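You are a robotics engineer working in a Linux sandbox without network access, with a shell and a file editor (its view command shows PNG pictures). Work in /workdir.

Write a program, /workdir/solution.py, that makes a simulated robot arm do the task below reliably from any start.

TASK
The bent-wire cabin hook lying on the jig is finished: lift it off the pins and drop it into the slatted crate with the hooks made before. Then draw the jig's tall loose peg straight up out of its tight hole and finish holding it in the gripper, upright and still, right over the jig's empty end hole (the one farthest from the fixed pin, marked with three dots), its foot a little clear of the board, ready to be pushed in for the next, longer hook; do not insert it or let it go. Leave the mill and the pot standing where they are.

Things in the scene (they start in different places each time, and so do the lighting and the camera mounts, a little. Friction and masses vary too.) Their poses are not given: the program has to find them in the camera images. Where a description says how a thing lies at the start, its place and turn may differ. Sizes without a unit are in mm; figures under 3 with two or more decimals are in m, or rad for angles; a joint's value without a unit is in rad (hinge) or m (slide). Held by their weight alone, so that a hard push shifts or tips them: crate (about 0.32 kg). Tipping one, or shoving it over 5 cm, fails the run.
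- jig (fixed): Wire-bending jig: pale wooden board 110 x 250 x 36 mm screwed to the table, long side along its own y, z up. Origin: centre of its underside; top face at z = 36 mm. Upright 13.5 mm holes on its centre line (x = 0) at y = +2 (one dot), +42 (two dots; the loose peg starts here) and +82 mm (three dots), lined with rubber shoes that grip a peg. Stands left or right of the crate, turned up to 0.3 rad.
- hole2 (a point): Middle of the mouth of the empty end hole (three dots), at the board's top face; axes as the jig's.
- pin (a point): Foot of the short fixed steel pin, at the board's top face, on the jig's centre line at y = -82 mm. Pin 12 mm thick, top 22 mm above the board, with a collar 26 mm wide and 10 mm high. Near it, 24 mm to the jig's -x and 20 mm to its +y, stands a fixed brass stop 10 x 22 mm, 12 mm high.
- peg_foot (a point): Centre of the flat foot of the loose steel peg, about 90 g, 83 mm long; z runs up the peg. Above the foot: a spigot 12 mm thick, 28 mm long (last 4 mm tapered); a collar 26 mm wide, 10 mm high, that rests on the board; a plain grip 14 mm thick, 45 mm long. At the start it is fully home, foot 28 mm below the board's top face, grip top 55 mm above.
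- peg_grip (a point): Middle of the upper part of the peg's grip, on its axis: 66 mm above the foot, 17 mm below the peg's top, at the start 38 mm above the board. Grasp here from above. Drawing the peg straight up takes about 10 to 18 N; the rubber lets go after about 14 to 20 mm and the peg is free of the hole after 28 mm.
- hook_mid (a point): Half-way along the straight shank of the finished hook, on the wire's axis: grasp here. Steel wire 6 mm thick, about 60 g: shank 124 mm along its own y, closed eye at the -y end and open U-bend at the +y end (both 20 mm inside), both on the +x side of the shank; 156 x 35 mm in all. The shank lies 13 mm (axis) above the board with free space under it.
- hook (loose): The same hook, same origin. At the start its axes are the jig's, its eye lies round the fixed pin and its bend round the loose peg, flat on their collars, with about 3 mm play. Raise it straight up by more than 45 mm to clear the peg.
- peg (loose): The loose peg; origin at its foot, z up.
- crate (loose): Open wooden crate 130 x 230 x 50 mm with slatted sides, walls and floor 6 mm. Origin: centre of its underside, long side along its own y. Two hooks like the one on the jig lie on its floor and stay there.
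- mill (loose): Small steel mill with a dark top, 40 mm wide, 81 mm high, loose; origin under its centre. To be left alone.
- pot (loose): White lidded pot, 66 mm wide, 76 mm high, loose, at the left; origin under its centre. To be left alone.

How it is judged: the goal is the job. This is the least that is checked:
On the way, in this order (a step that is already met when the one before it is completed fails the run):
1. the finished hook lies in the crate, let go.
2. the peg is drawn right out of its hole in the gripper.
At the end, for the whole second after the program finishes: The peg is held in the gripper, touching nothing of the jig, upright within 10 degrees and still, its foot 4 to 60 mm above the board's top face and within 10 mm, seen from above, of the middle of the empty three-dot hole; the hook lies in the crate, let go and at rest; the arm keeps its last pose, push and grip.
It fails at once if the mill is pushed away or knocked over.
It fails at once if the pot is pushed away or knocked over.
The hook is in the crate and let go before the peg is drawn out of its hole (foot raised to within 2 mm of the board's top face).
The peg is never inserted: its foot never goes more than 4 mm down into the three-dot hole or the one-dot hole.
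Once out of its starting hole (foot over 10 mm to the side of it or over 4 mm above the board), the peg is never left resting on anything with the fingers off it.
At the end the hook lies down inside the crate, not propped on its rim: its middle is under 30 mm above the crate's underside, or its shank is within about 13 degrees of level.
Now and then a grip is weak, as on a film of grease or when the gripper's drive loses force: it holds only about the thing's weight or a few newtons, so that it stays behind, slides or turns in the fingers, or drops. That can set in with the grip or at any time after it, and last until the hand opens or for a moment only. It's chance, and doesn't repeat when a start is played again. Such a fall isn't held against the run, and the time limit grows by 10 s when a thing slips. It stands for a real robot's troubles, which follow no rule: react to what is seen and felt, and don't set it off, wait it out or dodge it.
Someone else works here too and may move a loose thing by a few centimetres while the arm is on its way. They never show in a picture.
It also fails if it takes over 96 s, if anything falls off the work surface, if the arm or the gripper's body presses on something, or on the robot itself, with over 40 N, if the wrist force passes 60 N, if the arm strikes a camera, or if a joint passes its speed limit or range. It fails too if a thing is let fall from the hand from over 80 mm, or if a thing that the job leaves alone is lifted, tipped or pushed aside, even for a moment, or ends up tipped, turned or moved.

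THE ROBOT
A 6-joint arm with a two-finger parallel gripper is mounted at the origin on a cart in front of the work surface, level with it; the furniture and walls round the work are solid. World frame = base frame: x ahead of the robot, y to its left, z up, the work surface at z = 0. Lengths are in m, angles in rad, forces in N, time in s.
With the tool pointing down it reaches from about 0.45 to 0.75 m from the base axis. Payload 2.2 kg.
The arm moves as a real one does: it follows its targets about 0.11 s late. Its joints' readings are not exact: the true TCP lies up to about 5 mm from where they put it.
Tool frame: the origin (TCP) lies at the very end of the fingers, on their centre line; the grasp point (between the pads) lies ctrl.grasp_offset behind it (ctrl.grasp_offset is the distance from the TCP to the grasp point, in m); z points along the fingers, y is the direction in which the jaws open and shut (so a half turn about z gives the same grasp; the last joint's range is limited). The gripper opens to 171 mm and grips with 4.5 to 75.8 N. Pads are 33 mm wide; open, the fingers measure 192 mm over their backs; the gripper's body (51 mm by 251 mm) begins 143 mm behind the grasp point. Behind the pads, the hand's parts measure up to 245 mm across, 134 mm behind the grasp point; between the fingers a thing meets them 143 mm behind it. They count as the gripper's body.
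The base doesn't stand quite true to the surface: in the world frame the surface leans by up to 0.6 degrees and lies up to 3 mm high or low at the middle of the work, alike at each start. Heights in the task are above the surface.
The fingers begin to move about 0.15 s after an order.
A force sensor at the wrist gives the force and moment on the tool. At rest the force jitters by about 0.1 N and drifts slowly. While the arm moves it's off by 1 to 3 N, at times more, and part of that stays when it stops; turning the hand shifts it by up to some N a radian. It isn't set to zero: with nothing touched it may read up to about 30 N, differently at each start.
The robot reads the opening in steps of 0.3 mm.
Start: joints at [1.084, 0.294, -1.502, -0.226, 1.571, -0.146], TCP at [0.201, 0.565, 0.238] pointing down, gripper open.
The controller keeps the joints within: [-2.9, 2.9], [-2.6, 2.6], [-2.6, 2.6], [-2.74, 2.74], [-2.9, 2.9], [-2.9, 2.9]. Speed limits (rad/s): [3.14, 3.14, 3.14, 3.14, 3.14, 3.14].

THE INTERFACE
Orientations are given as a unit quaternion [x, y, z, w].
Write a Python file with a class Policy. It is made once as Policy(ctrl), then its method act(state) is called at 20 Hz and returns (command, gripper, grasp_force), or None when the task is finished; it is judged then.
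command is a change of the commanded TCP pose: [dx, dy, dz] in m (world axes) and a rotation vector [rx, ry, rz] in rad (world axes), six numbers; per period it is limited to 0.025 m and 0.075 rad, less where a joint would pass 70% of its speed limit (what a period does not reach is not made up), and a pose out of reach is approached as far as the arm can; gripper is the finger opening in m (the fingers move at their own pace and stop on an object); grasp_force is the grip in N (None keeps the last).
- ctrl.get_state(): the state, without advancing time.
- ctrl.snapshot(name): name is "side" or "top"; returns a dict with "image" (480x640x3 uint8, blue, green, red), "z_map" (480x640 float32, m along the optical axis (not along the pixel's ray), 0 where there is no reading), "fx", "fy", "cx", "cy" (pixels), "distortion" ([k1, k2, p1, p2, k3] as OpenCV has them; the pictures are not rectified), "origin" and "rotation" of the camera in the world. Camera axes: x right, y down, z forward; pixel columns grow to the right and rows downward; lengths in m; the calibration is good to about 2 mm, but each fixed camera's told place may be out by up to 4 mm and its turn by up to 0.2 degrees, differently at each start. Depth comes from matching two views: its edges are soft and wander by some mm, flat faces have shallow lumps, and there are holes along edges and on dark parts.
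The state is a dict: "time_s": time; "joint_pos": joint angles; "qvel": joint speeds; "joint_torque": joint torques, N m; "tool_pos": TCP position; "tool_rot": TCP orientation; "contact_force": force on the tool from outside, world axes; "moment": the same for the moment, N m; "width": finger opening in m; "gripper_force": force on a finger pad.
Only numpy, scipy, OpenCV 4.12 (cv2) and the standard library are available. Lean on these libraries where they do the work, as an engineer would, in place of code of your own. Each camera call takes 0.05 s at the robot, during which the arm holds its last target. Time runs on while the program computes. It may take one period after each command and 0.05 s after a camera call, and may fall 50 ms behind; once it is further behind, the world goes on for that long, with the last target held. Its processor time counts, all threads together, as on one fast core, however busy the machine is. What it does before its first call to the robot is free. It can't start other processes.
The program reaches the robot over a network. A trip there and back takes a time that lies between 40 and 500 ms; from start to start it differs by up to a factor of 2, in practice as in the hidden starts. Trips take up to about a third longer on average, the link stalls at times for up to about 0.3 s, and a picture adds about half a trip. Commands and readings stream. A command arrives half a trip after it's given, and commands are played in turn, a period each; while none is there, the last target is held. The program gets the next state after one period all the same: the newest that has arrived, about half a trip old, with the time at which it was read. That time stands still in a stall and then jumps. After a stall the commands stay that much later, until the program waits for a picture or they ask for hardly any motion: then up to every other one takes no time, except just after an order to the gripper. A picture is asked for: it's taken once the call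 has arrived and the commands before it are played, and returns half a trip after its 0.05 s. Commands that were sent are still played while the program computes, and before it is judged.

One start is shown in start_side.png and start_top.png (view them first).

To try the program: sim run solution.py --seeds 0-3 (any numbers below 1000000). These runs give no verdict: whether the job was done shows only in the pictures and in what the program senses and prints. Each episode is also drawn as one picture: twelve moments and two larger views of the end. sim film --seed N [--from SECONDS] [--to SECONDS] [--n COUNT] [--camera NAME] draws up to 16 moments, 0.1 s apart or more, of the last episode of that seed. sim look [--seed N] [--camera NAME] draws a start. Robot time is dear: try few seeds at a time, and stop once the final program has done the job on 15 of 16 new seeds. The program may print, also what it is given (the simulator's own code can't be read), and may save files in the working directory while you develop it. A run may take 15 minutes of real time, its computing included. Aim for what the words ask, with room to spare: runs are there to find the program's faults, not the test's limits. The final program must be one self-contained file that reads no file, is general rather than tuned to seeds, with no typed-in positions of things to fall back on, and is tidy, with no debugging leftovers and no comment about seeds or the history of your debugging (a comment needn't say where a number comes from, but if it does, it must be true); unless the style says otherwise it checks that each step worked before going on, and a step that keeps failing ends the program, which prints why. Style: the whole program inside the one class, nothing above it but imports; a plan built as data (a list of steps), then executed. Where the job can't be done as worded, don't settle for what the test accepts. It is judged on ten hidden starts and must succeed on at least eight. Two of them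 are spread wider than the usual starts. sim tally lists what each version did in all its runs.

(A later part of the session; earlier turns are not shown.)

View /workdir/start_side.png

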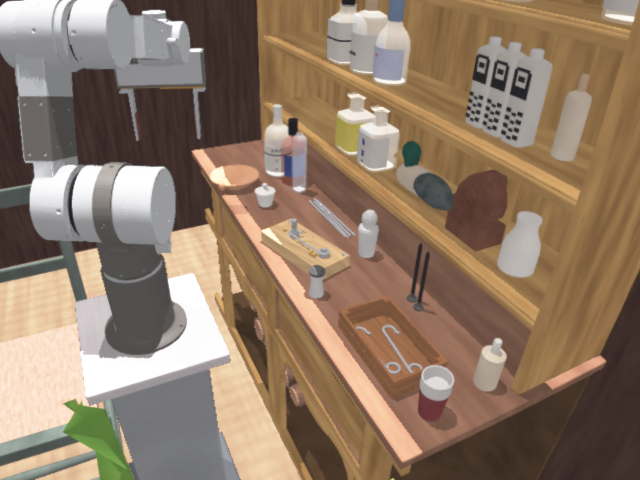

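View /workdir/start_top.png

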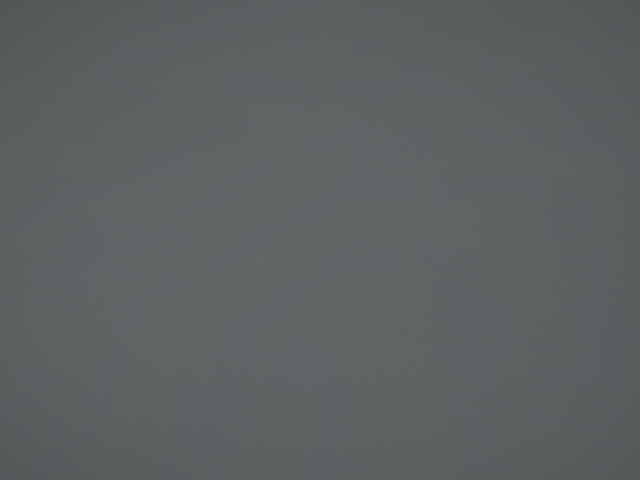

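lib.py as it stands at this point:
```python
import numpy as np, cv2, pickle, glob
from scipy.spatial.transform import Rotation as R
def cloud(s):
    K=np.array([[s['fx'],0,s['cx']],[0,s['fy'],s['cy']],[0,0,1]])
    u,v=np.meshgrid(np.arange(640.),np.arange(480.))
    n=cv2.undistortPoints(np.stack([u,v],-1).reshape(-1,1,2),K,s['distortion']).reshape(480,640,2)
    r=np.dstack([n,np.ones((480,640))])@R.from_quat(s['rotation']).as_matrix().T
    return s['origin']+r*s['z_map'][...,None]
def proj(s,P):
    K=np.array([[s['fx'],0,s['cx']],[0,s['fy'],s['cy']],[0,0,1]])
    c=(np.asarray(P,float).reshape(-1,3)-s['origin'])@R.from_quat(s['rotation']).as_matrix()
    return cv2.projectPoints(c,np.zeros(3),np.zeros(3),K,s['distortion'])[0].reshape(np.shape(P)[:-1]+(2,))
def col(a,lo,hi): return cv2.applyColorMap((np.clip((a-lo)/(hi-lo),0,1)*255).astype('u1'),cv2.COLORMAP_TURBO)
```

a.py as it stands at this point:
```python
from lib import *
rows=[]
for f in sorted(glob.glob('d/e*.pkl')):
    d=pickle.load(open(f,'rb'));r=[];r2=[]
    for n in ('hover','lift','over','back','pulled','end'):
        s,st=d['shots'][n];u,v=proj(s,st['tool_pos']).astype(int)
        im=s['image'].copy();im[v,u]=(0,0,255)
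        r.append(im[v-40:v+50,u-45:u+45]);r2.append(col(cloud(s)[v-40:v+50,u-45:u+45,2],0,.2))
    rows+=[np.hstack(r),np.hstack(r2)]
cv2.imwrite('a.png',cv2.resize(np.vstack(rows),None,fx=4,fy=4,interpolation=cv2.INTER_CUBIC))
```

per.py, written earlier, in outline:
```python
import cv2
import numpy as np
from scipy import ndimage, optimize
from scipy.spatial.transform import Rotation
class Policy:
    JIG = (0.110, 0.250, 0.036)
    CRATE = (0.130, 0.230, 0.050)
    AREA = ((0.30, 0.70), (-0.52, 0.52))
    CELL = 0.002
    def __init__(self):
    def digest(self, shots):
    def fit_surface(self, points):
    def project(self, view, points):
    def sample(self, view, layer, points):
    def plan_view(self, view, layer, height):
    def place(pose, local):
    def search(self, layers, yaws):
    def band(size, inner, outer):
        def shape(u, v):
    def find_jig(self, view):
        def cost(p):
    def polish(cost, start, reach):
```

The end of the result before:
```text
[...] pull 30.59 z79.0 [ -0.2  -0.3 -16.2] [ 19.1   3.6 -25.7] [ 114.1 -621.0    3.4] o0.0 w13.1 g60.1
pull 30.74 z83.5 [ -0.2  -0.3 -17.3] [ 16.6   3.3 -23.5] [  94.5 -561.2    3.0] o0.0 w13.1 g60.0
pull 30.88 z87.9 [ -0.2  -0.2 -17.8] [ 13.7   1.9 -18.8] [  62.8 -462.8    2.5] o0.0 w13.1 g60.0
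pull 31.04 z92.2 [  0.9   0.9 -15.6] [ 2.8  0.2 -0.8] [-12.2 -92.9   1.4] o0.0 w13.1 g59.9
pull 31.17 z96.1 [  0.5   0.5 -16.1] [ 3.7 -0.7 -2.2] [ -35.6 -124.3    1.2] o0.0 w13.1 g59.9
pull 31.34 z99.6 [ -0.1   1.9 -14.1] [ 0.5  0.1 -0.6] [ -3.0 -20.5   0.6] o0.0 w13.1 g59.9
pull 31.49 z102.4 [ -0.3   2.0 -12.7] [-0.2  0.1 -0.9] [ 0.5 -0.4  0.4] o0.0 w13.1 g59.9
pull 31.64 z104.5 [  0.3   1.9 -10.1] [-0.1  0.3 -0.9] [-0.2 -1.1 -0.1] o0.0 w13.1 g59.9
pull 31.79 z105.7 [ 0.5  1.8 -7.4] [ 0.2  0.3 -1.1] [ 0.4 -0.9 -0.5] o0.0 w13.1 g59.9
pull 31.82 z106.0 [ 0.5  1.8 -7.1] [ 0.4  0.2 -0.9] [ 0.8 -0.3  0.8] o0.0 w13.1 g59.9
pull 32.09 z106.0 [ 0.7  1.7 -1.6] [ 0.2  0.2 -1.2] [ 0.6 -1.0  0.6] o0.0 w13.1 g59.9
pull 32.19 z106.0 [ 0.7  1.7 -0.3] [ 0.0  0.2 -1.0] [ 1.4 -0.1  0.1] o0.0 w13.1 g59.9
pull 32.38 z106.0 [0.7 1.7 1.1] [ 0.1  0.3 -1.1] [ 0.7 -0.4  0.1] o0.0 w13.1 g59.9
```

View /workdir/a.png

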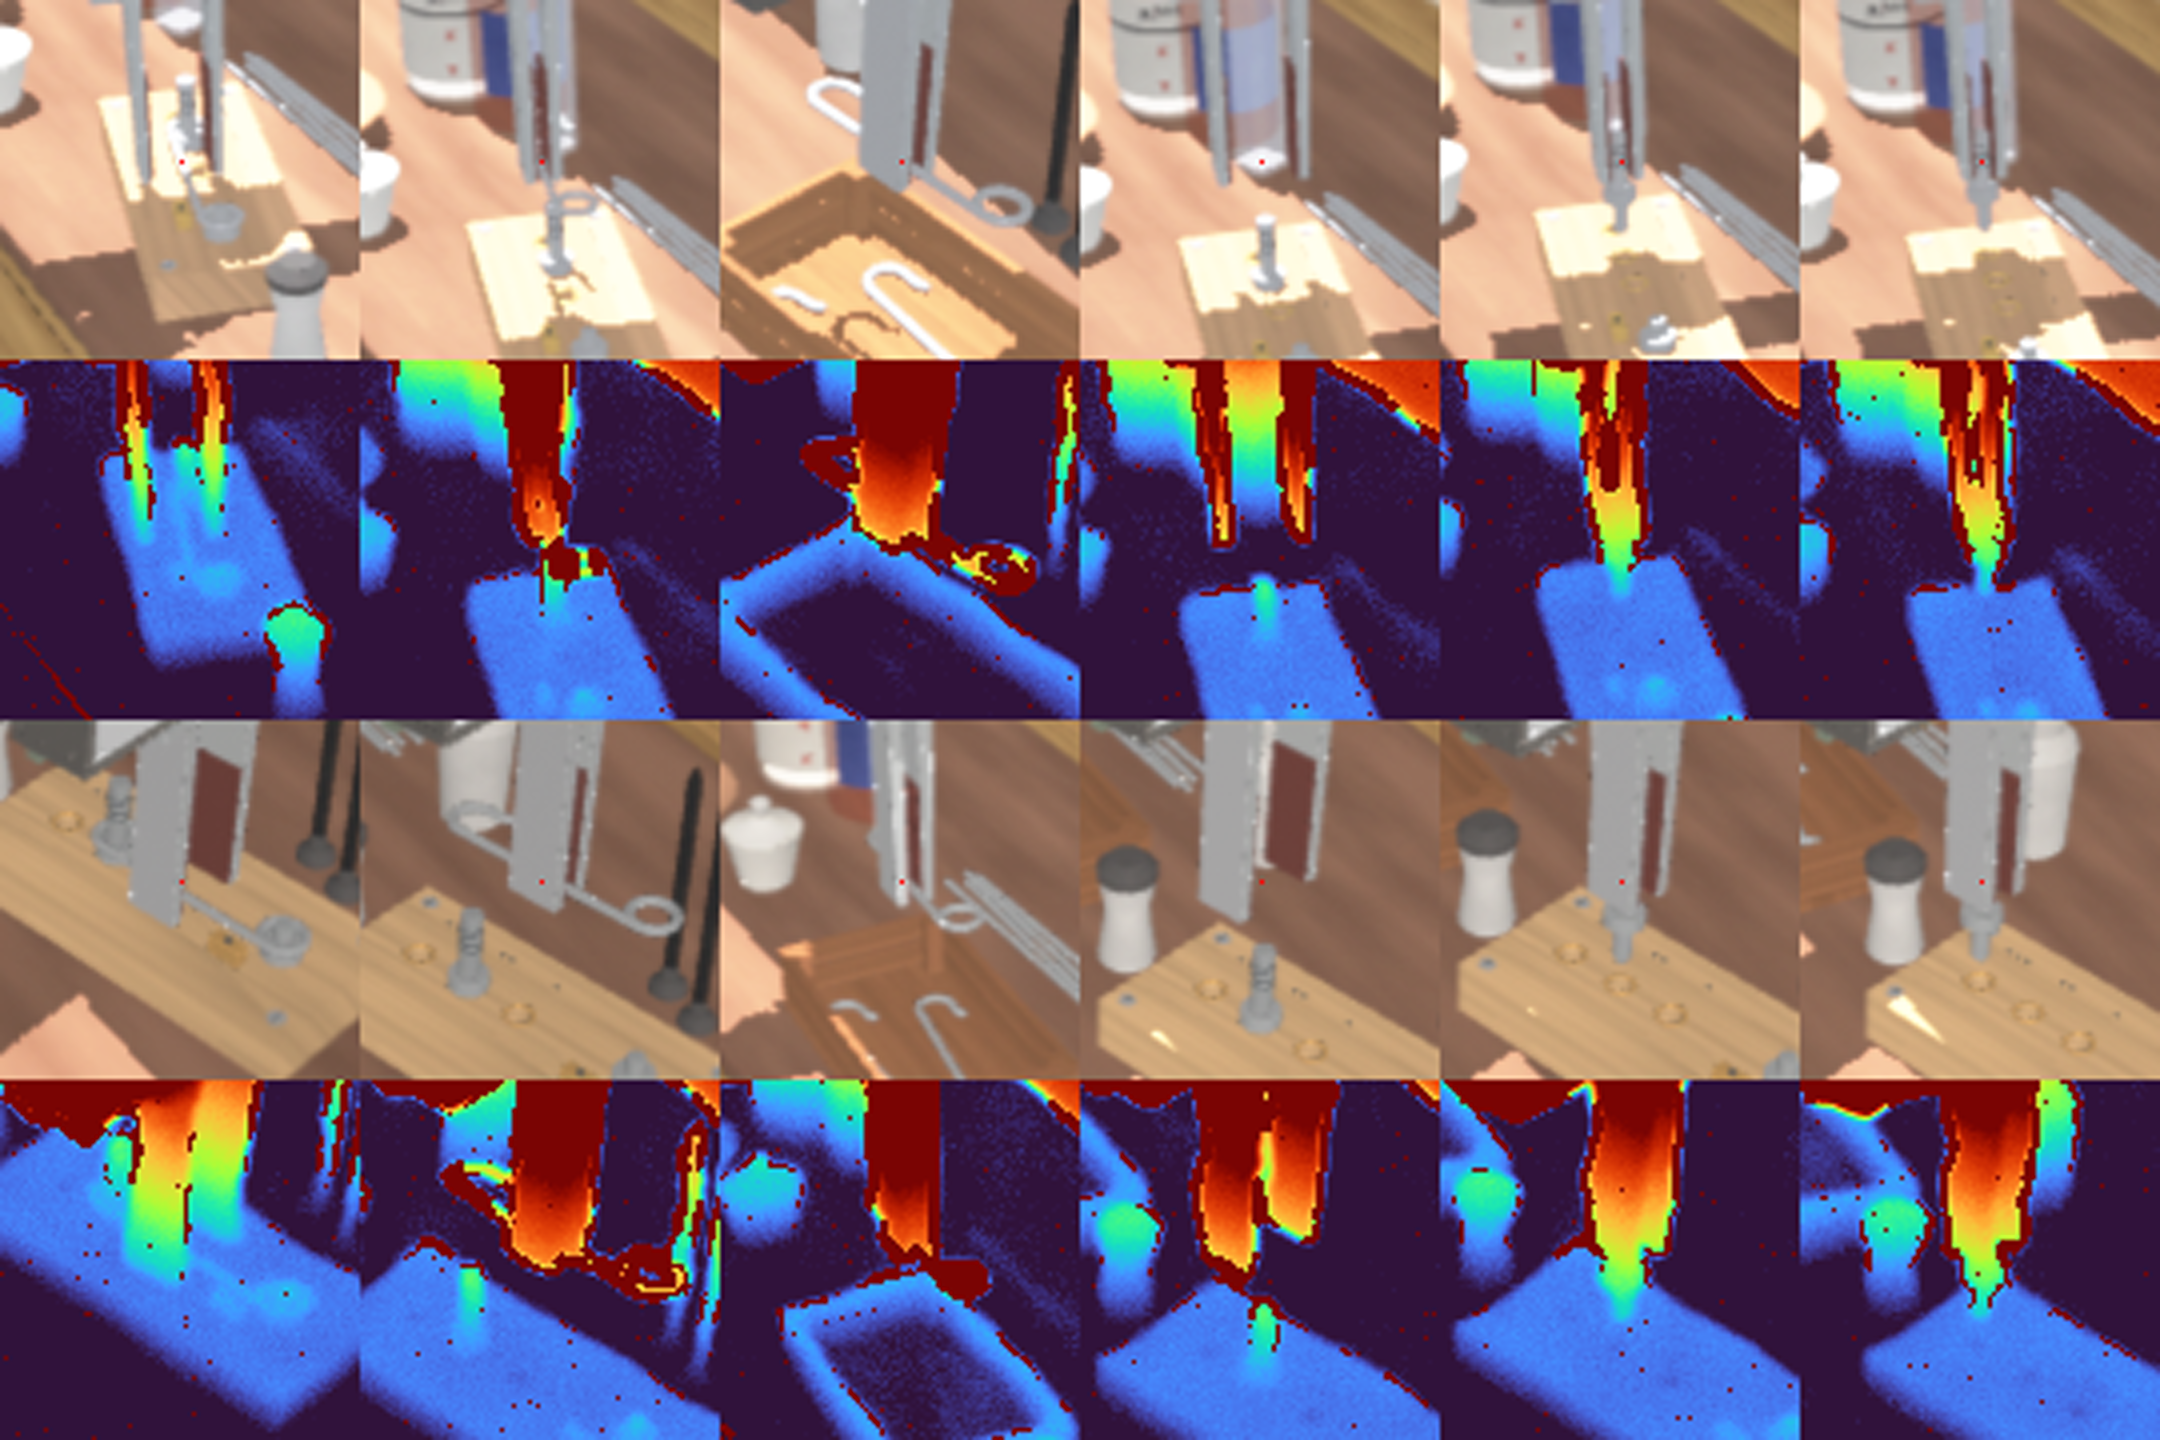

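```bash
cd /workdir; cat > a.py <<'E'
from lib import *
S=[pickle.load(open(f,'rb'))['side'] for f in sorted(glob.glob('d/q*.pkl'))]
S=[S[i] for i in (0,1,2,3,6,11)]
for f in sorted(glob.glob('d/e*.pkl')):
    d=pickle.load(open(f,'rb'));S+=[d['shots'][n][0] for n in('over','back','end')]
o=[]
for s in S:
    im=s['image'].astype(np.float32)+8;c=np.log(im[...,0]/im[...,2])
    t=cv2.morphologyEx(c,cv2.MORPH_TOPHAT,cv2.getStructuringElement(cv2.MORPH_ELLIPSE,(7,7)))
    rel=t/np.maximum(t-c,.12)
    sl=np.s_[180:400,240:470]
    o.append(np.hstack([s['image'][sl],col(rel[sl],0,1)]))
cv2.imwrite('a.png',cv2.resize(np.vstack([np.hstack(o[i:i+3]) for i in range(0,12,3)]),None,fx=1.6,fy=1.6,interpolation=cv2.INTER_NEAREST))
E
python3 a.py
```

View /workdir/a.png

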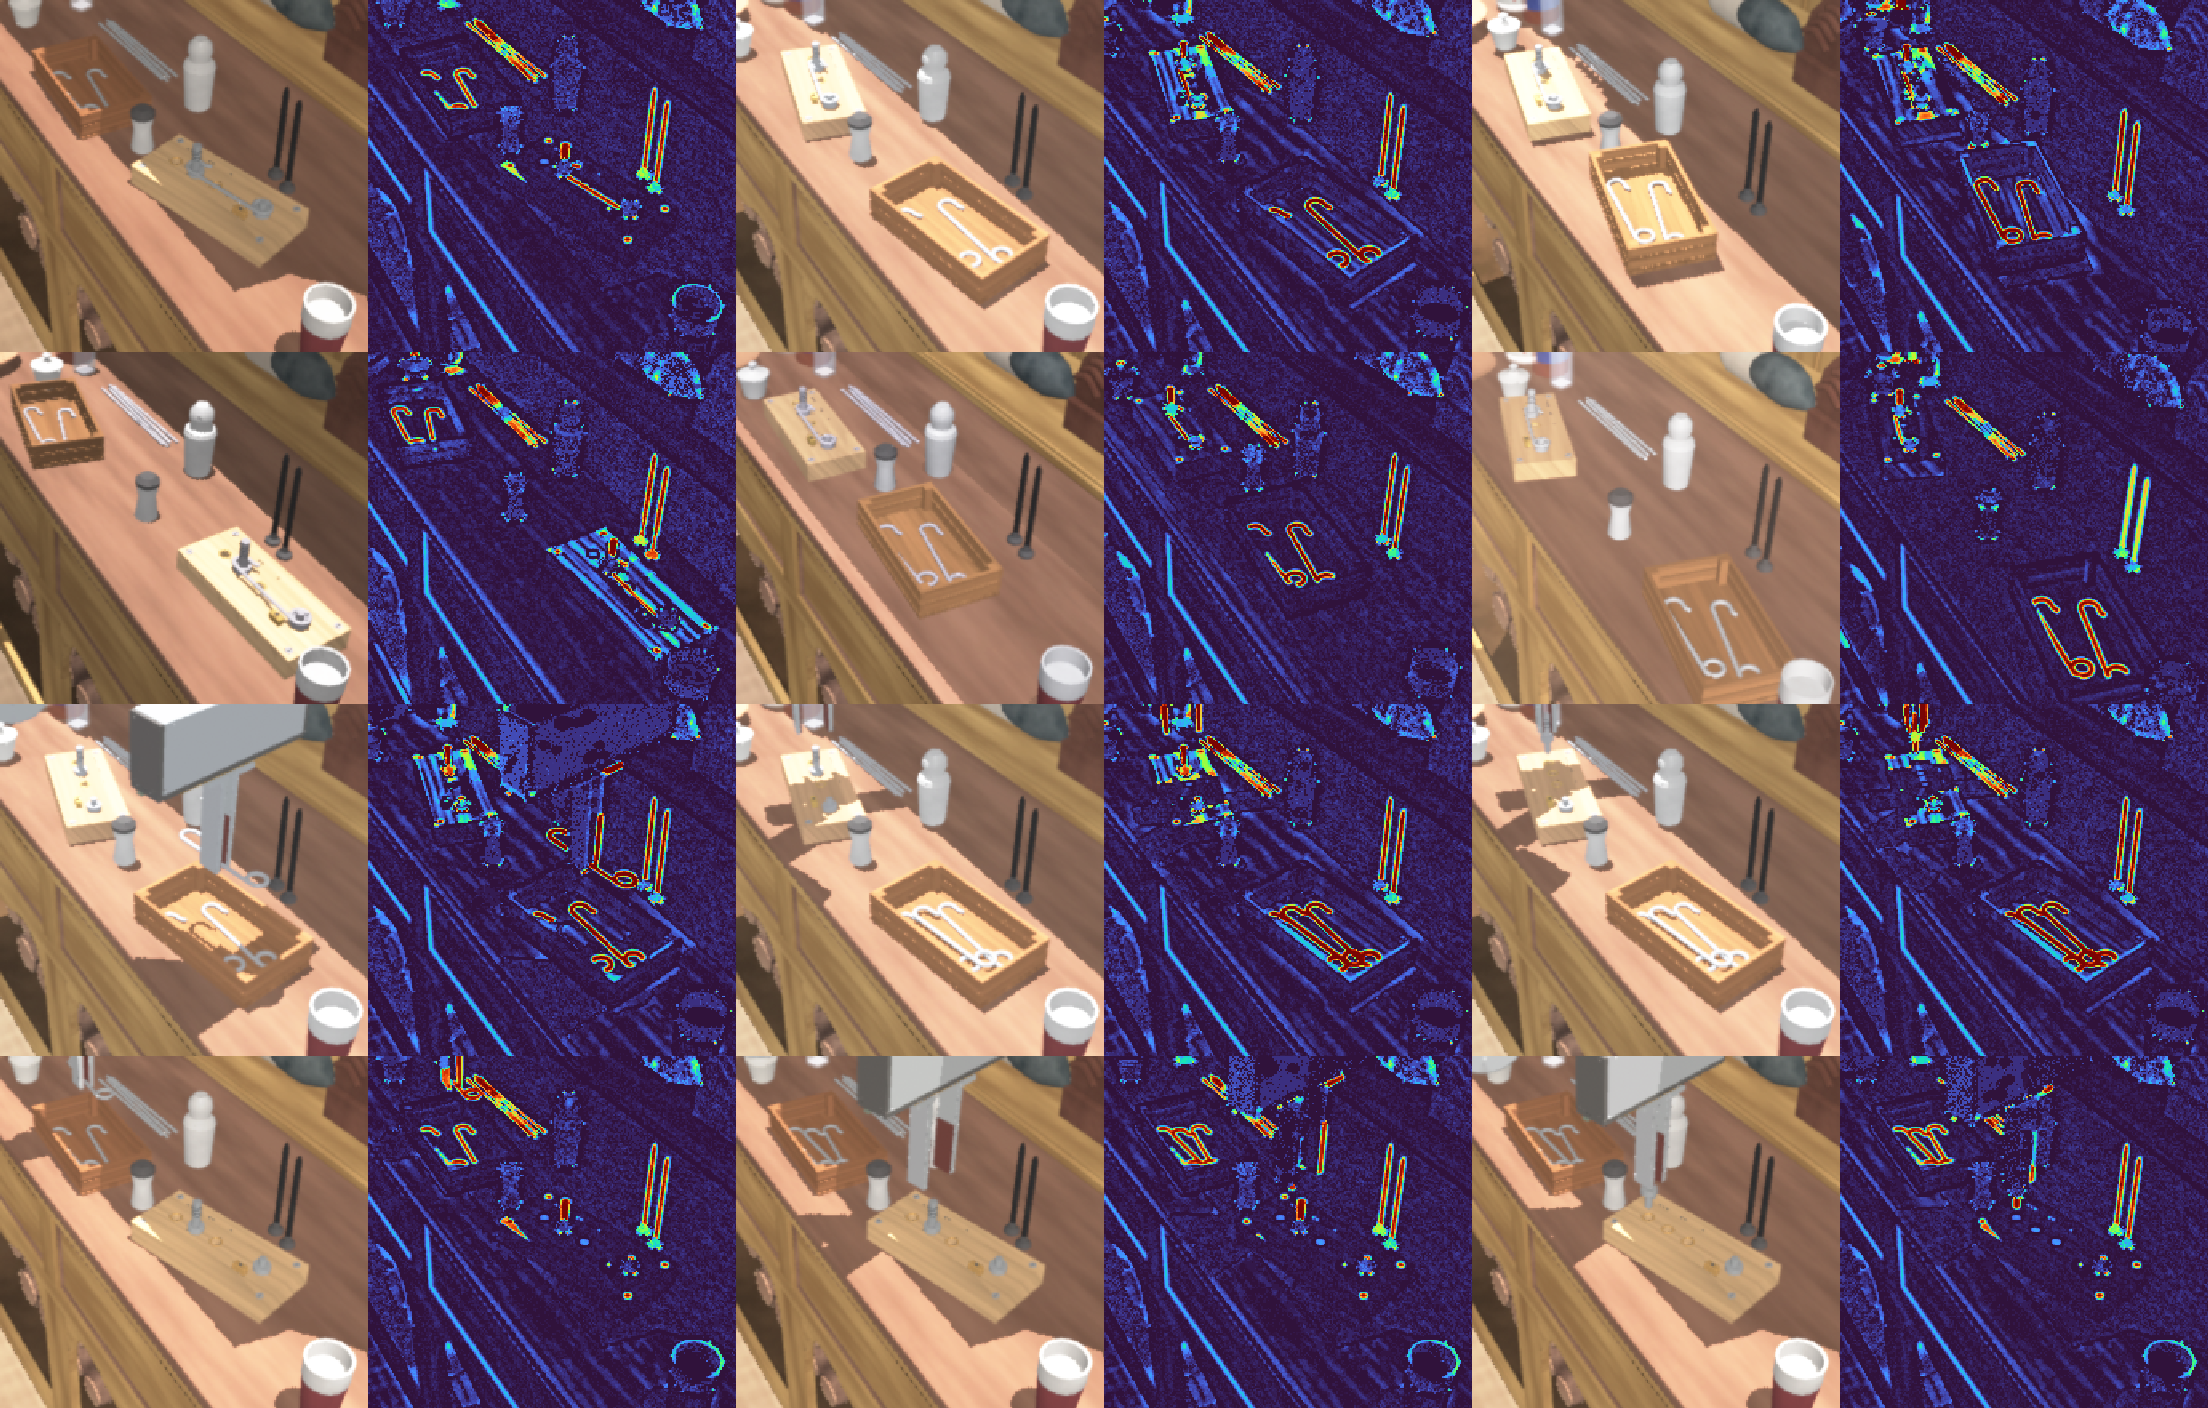

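```bash
cd /workdir; cat > a.py <<'E'
from lib import *
import per
np.set_printoptions(precision=0,suppress=True,linewidth=250)
hs=np.arange(0,.075,.003);print(hs*1000)
def prof(p,v,jig,y):
    P=p.place(jig,[[0,y,.036+h] for h in hs]);c=v['colour']
    print(' d',(p.sample(v,v['points'][...,2],P)-P[:,2])*1000);print(' c',p.sample(v,c[...,0]-c[...,2],P)*100)
def shank(p,v,jig):
    P=p.place(jig,[[[x,y,.049] for y in np.arange(-.045,.015,.003)] for x in np.arange(-.033,.004,.003)])
    print(' s',np.nanmean(p.sample(v,v['points'][...,2],P)-.036,1)*1000)
for f in sorted(glob.glob('d/e*.pkl')):
    d=pickle.load(open(f,'rb'));p=per.Policy();p.plane=d['plane']
    for n,y in(('back',.042),('pulled',.042),('end',.082)):
        v=p.digest([d['shots'][n][0]]);print(n);prof(p,v,d['jig'],y);shank(p,v,d['jig'])
for f in sorted(glob.glob('d/q*.pkl')):
    d=pickle.load(open(f,'rb'));p=per.Policy();v=p.digest(d['sides'][:2]);j=p.find_jig(v)[1];print(j*1000);prof(p,v,j,.042);shank(p,v,j)
E
python3 a.py
```

```text
[ 0.  3.  6.  9. 12. 15. 18. 21. 24. 27. 30. 33. 36. 39. 42. 45. 48. 51. 54. 57. 60. 63. 66. 69. 72.]
back
 d [   4.    4.    5.    3.    2.    6.    2.    2.    3.    3.    2.    2.   -0.    1.    0.   -3.   -9.  -25.  -45.  -66.  -86. -101. -107. -107. -110.]
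 c [  4.   4.   4.   4.   4.   3.   3.   4.   4.   4.   5.   4.   4.   3.   3.   3.   3.   2.   0.  -8. -23. -34. -35. -35. -35.]
 s [-1. -1. -0.  0. -0. -0.  0. -0. -1. -0. -0. -0. -1.]
pulled
 d [ -2.  -5.  -7. -10. -11. -11.  -6.  -3.  -2.  -3.  -3.  -2.  -0.   2.   5.   5.   6.   3.   2.   4.   3.   3.   5.   4.   3.]
 c [-46. -45. -31. -13. -12. -12. -18. -17.  -9.  -5.  -5.  -5.  -4.  -2.   1.   4.   4.   4.   4.   4.   4.   3.   2.   1.   3.]
 s [-4. -4. -2. -2. -2. -2. -3. -2. -3. -2. -2. -2. -1.]
end
 d [ -5.  -7. -12. -12. -13. -12.  -9.  -7. -10.  -8.  -8.  -6.  -3.  -0.   3.   5.   6.   4.   3.   3.   2.   2.   4.   4.   2.]
 c [-44. -39. -15. -12. -12. -13. -16. -15.  -8.  -1.  -3.  -3.  -2.  -2.   1.   3.   4.   4.   4.   4.   3.   3.   3.   3.   4.]
 s [-1. -2. -2. -1. -2. -2. -3. -4. -4. -4. -4. -4. -4.]
back
 d [   7.    7.    6.    4.    5.    5.    1.    5.    4.    2.    4.    2.    2.    3.    4.    4.    3.    1.   -3.  -13.   nan   nan  -93. -102. -105.]
 c [ -0.   0.   0.  -0.   0.   0.  -0.  -0.   1.   1.   2.   1.   2.   2.   1.   0.   0.  -0.  -0.  -3. -31. -46. -47. -47. -47.]
 s [-1. -1. -1. -2. -2. -3. -3. -3. -3. -2. -2. -2. -2.]
pulled
 d [ -4.  -7.  -8. -10. -11. -12.  -5.   2.   4.   4.   2.   2.   6.   6.   9.   8.   7.   6.   8.   9.  11.  13.  13.  14.  14.]
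 c [-50. -51. -56. -56. -50. -42. -11.  -1.  -0.   0.   1.   1.   0.  -0.  -0.   0.   0.  -0.  -0.  -0.  -0.  -0.  -0.  -0.  -0.]
 s [-2. -2. -2. -2. -3. -3. -3. -3. -3. -3. -3. -3. -3.]
end
 d [ -4.  -6.  -7.  -8. -10. -11.  -7.  -1.   3.   2.   1.  -1.  -0.  -0.   1.   5.   6.  nan  nan   5.   7.  11.  14.  14.  15.]
 c [-50. -51. -59. -58. -50. -42. -22.  -4.  -0.  -0.   0.  -0.  -0.  -0.  -0.  -0.  -0.   0.  -0.  -0.  -0.  -0.  -0.  -1.  -0.]
 s [-2. -2. -2. -2. -3. -3. -3. -3. -3. -3. -2. -2. -2.]
[ 499. -183.  280.]
 d [  13.    9.    6.    5.    5.    5.    4.    4.    4.    3.    2.    2.    2.    2.    2.    3.    2.    2.   -3.  -10.   nan   nan  -93. -100. -106.]
 c [ -1.   0.   0.   0.   0.  -0.  -0.   0.   2.   1.   2.   1.   2.   2.   1.   0.   1.  -1.  -0.  -3. -32. -47. -47. -47. -47.]
 s [-1. -1. -1. -0.  1.  4.  7.  8.  5.  1. -1. -2. -2.]
[ 474.  205. -301.]
 d [   4.    5.    4.    3.    5.    3.    3.    2.    2.    1.    2.    2.    1.    1.    1.   -1.   -5.   nan   nan   nan   nan  -99. -104. -108. -110.]
 c [  4.   4.   4.   4.   3.   3.   4.   4.   4.   4.   5.   5.   4.   3.   3.   3.   3.   1.   0.  -9. -24. -35. -37. -37. -37.]
 s [-2. -1. -1.  1.  4.  7.  7.  3. -1. -2. -2. -2. -2.]
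[ 468.  247. -236.]
 d [   5.    5.    6.    4.    3.    3.    4.    3.    3.    3.    4.    3.    2.    3.    3.   -1.   -6.  -18.  -44.  -67.  -86.  -98. -103. -106. -109.]
 c [  3.   3.   3.   3.   3.   3.   3.   3.   3.   4.   5.   3.   4.   4.   3.   2.   2.   1.   0.  -7. -29. -37. -37. -36. -37.]
 s [ 1.  1.  2.  2.  4.  7. 10. 10.  6.  3.  1. -0. -1.]
[ 514. -274.   47.]
 d [  11.    9.    8.    7.    5.    6.    7.    7.    6.    5.    6.    6.    6.    5.    5.    5.    4.    1.   -4.  -17.  -43.  -69.  -89. -100. -107.]
 c [  0.   1.   1.   1.   1.   1.   1.   1.   1.   2.   1.   2.   1.   2.   1.   1.   0.   0.  -0.  -4. -22. -40. -48. -49. -49.]
 s [-1. -1. -1. -0.  2.  6. 10.  9.  4.  1. -1. -1. -1.]
[ 480.  172. -244.]
 d [   6.    4.    3.    3.    3.    2.    0.   -1.   -0.   -2.   -0.   -0.   -0.    1.    1.    0.   -2.   nan   nan   nan   nan  -98. -101. -106. -109.]
 c [ -3.  -0.  -3.  -4.  -5.  -5.  -4.  -5.  -6.  -8.  -6.  -5.  -7.  -6.  -5.  -3.  -1.   0.  -0.  -6. -32. -45. -48. -48. -48.]
 s [-0. -1. -1.  0.  4.  6.  7.  5.  1. -1. -1. -1. -1.]
[ 458. -265. -129.]
 d [ 11.   9.   8.   6.   6.   6.   5.   5.   6.   6.   5.   6.   5.   5.   5.   5.   3.  -4.  nan  nan -58. -65. -69. -74. -84.]
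 c [ -2.  -2.  -2.  -2.  -2.  -3.  -3.  -2.  -1.  -1.  -1.  -1.  -2.  -1.  -2.  -2.  -2.  -1.  -2.  -8. -22. -21.  -9. -10. -21.]
 s [-1. -1. -1. -1.  1.  5. 10.  9.  4. -0. -1. -1. -1.]
[462. 245. -78.]
 d [   7.    6.    5.    3.    2.    4.    3.    2.    2.    2.    2.    3.    3.    4.    3.    2.   nan   nan   nan   nan  -88.  -97. -102. -105. -108.]
 c [  5.   5.   5.   5.   5.   5.   5.   5.   5.   5.   5.   5.   6.   5.   5.   5.   5.   4.  -1. -15. -39. -45. -45. -46. -46.]
 s [ 3.  2.  2.  2.  2.  4.  7.  9.  8.  4.  1.  0. -0.]
[ 512. -176. -161.]
 d [   9.    7.    5.    5.    6.    5.    3.    4.    5.    5.    4.    4.    4.    4.    4.    3.    2.   -2.  -13.   nan   nan  -75.  -95. -104. -109.]
 c [ -2.  -1.  -4.  -7.  -9.  -9.  -9.  -9. -10. -11. -11. -12. -11. -10.  -9.  -6.  -3.  -0.  -1. -13. -29. -41. -48. -49. -49.]
 s [-2. -3. -3. -2.  0.  5.  8.  7.  3. -0. -1. -1. -0.]
[ 458.  254. -202.]
 d [   9.    5.    4.    4.    4.    3.    2.    1.    2.    1.    1.    1.    1.   -1.   -3.   -4.   -6.   nan   nan   nan   nan  -96. -102. -105. -107.]
 c [ -5.  -2.  -3.  -4.  -5.  -5.  -5.  -6.  -7.  -7.  -8.  -7.  -7.  -8.  -7.  -5.  -4.  -2.  -3. -22. -42. -49. -51. -51. -51.]
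 s [-0. -0. -0. -1. -0.  1.  4.  7.  7.  4. -0. -1. -1.]
[ 471. -133.  169.]
 d [  11.    8.    5.    7.    5.    5.    5.    4.    3.    0.    2.    1.   -2.   -1.   -0.    1.   -0.   -2.   -6.  -25.  -77.  -88.  -99. -105. -107.]
 c [  2.   2.   1.   1.   1.   1.   1.   1.   1.   1.   0.   1.   1.   0.   1.   1.   2.   3.   2.  -3. -33. -45. -45. -45. -45.]
 s [ 1.  1.  1.  2.  3.  4.  8. 11. 12.  9.  5.  2.  2.]
[460. 209. 169.]
 d [   9.    7.    4.    4.    3.    2.    2.    4.    5.    5.    3.    1.    0.   -1.   -1.   -2.   -3.   -7.   nan   nan   nan   nan   nan -102. -105.]
 c [ -2.  -2.  -6.  -8.  -9.  -9.  -8.  -9.  -9. -11. -12. -11. -12. -12. -11.  -8.  -6.  -4.  -3. -12. -44. -55. -55. -56. -56.]
 s [-1. -0. -0.  1.  2.  5.  8.  8.  7.  4.  1.  0. -0.]
[ 450.  289. -265.]
 d [   8.    4.    5.    3.    2.    1.    0.   -0.    0.    1.    0.   -1.   -1.   -1.   -1.   -1.   -4.  -10.   nan   nan   nan  -97. -103. -106. -107.]
 c [  0.  -0.  -1.  -1.  -0.   0.   0.   0.  -0.  -1.  -1.  -1.  -1.  -1.  -1.  -1.  -0.  -0.  -3. -16. -30. -38. -38. -37. -34.]
 s [ 0. -0. -0.  0.  0.  2.  7.  9.  6.  2.  1.  1.  1.]
```

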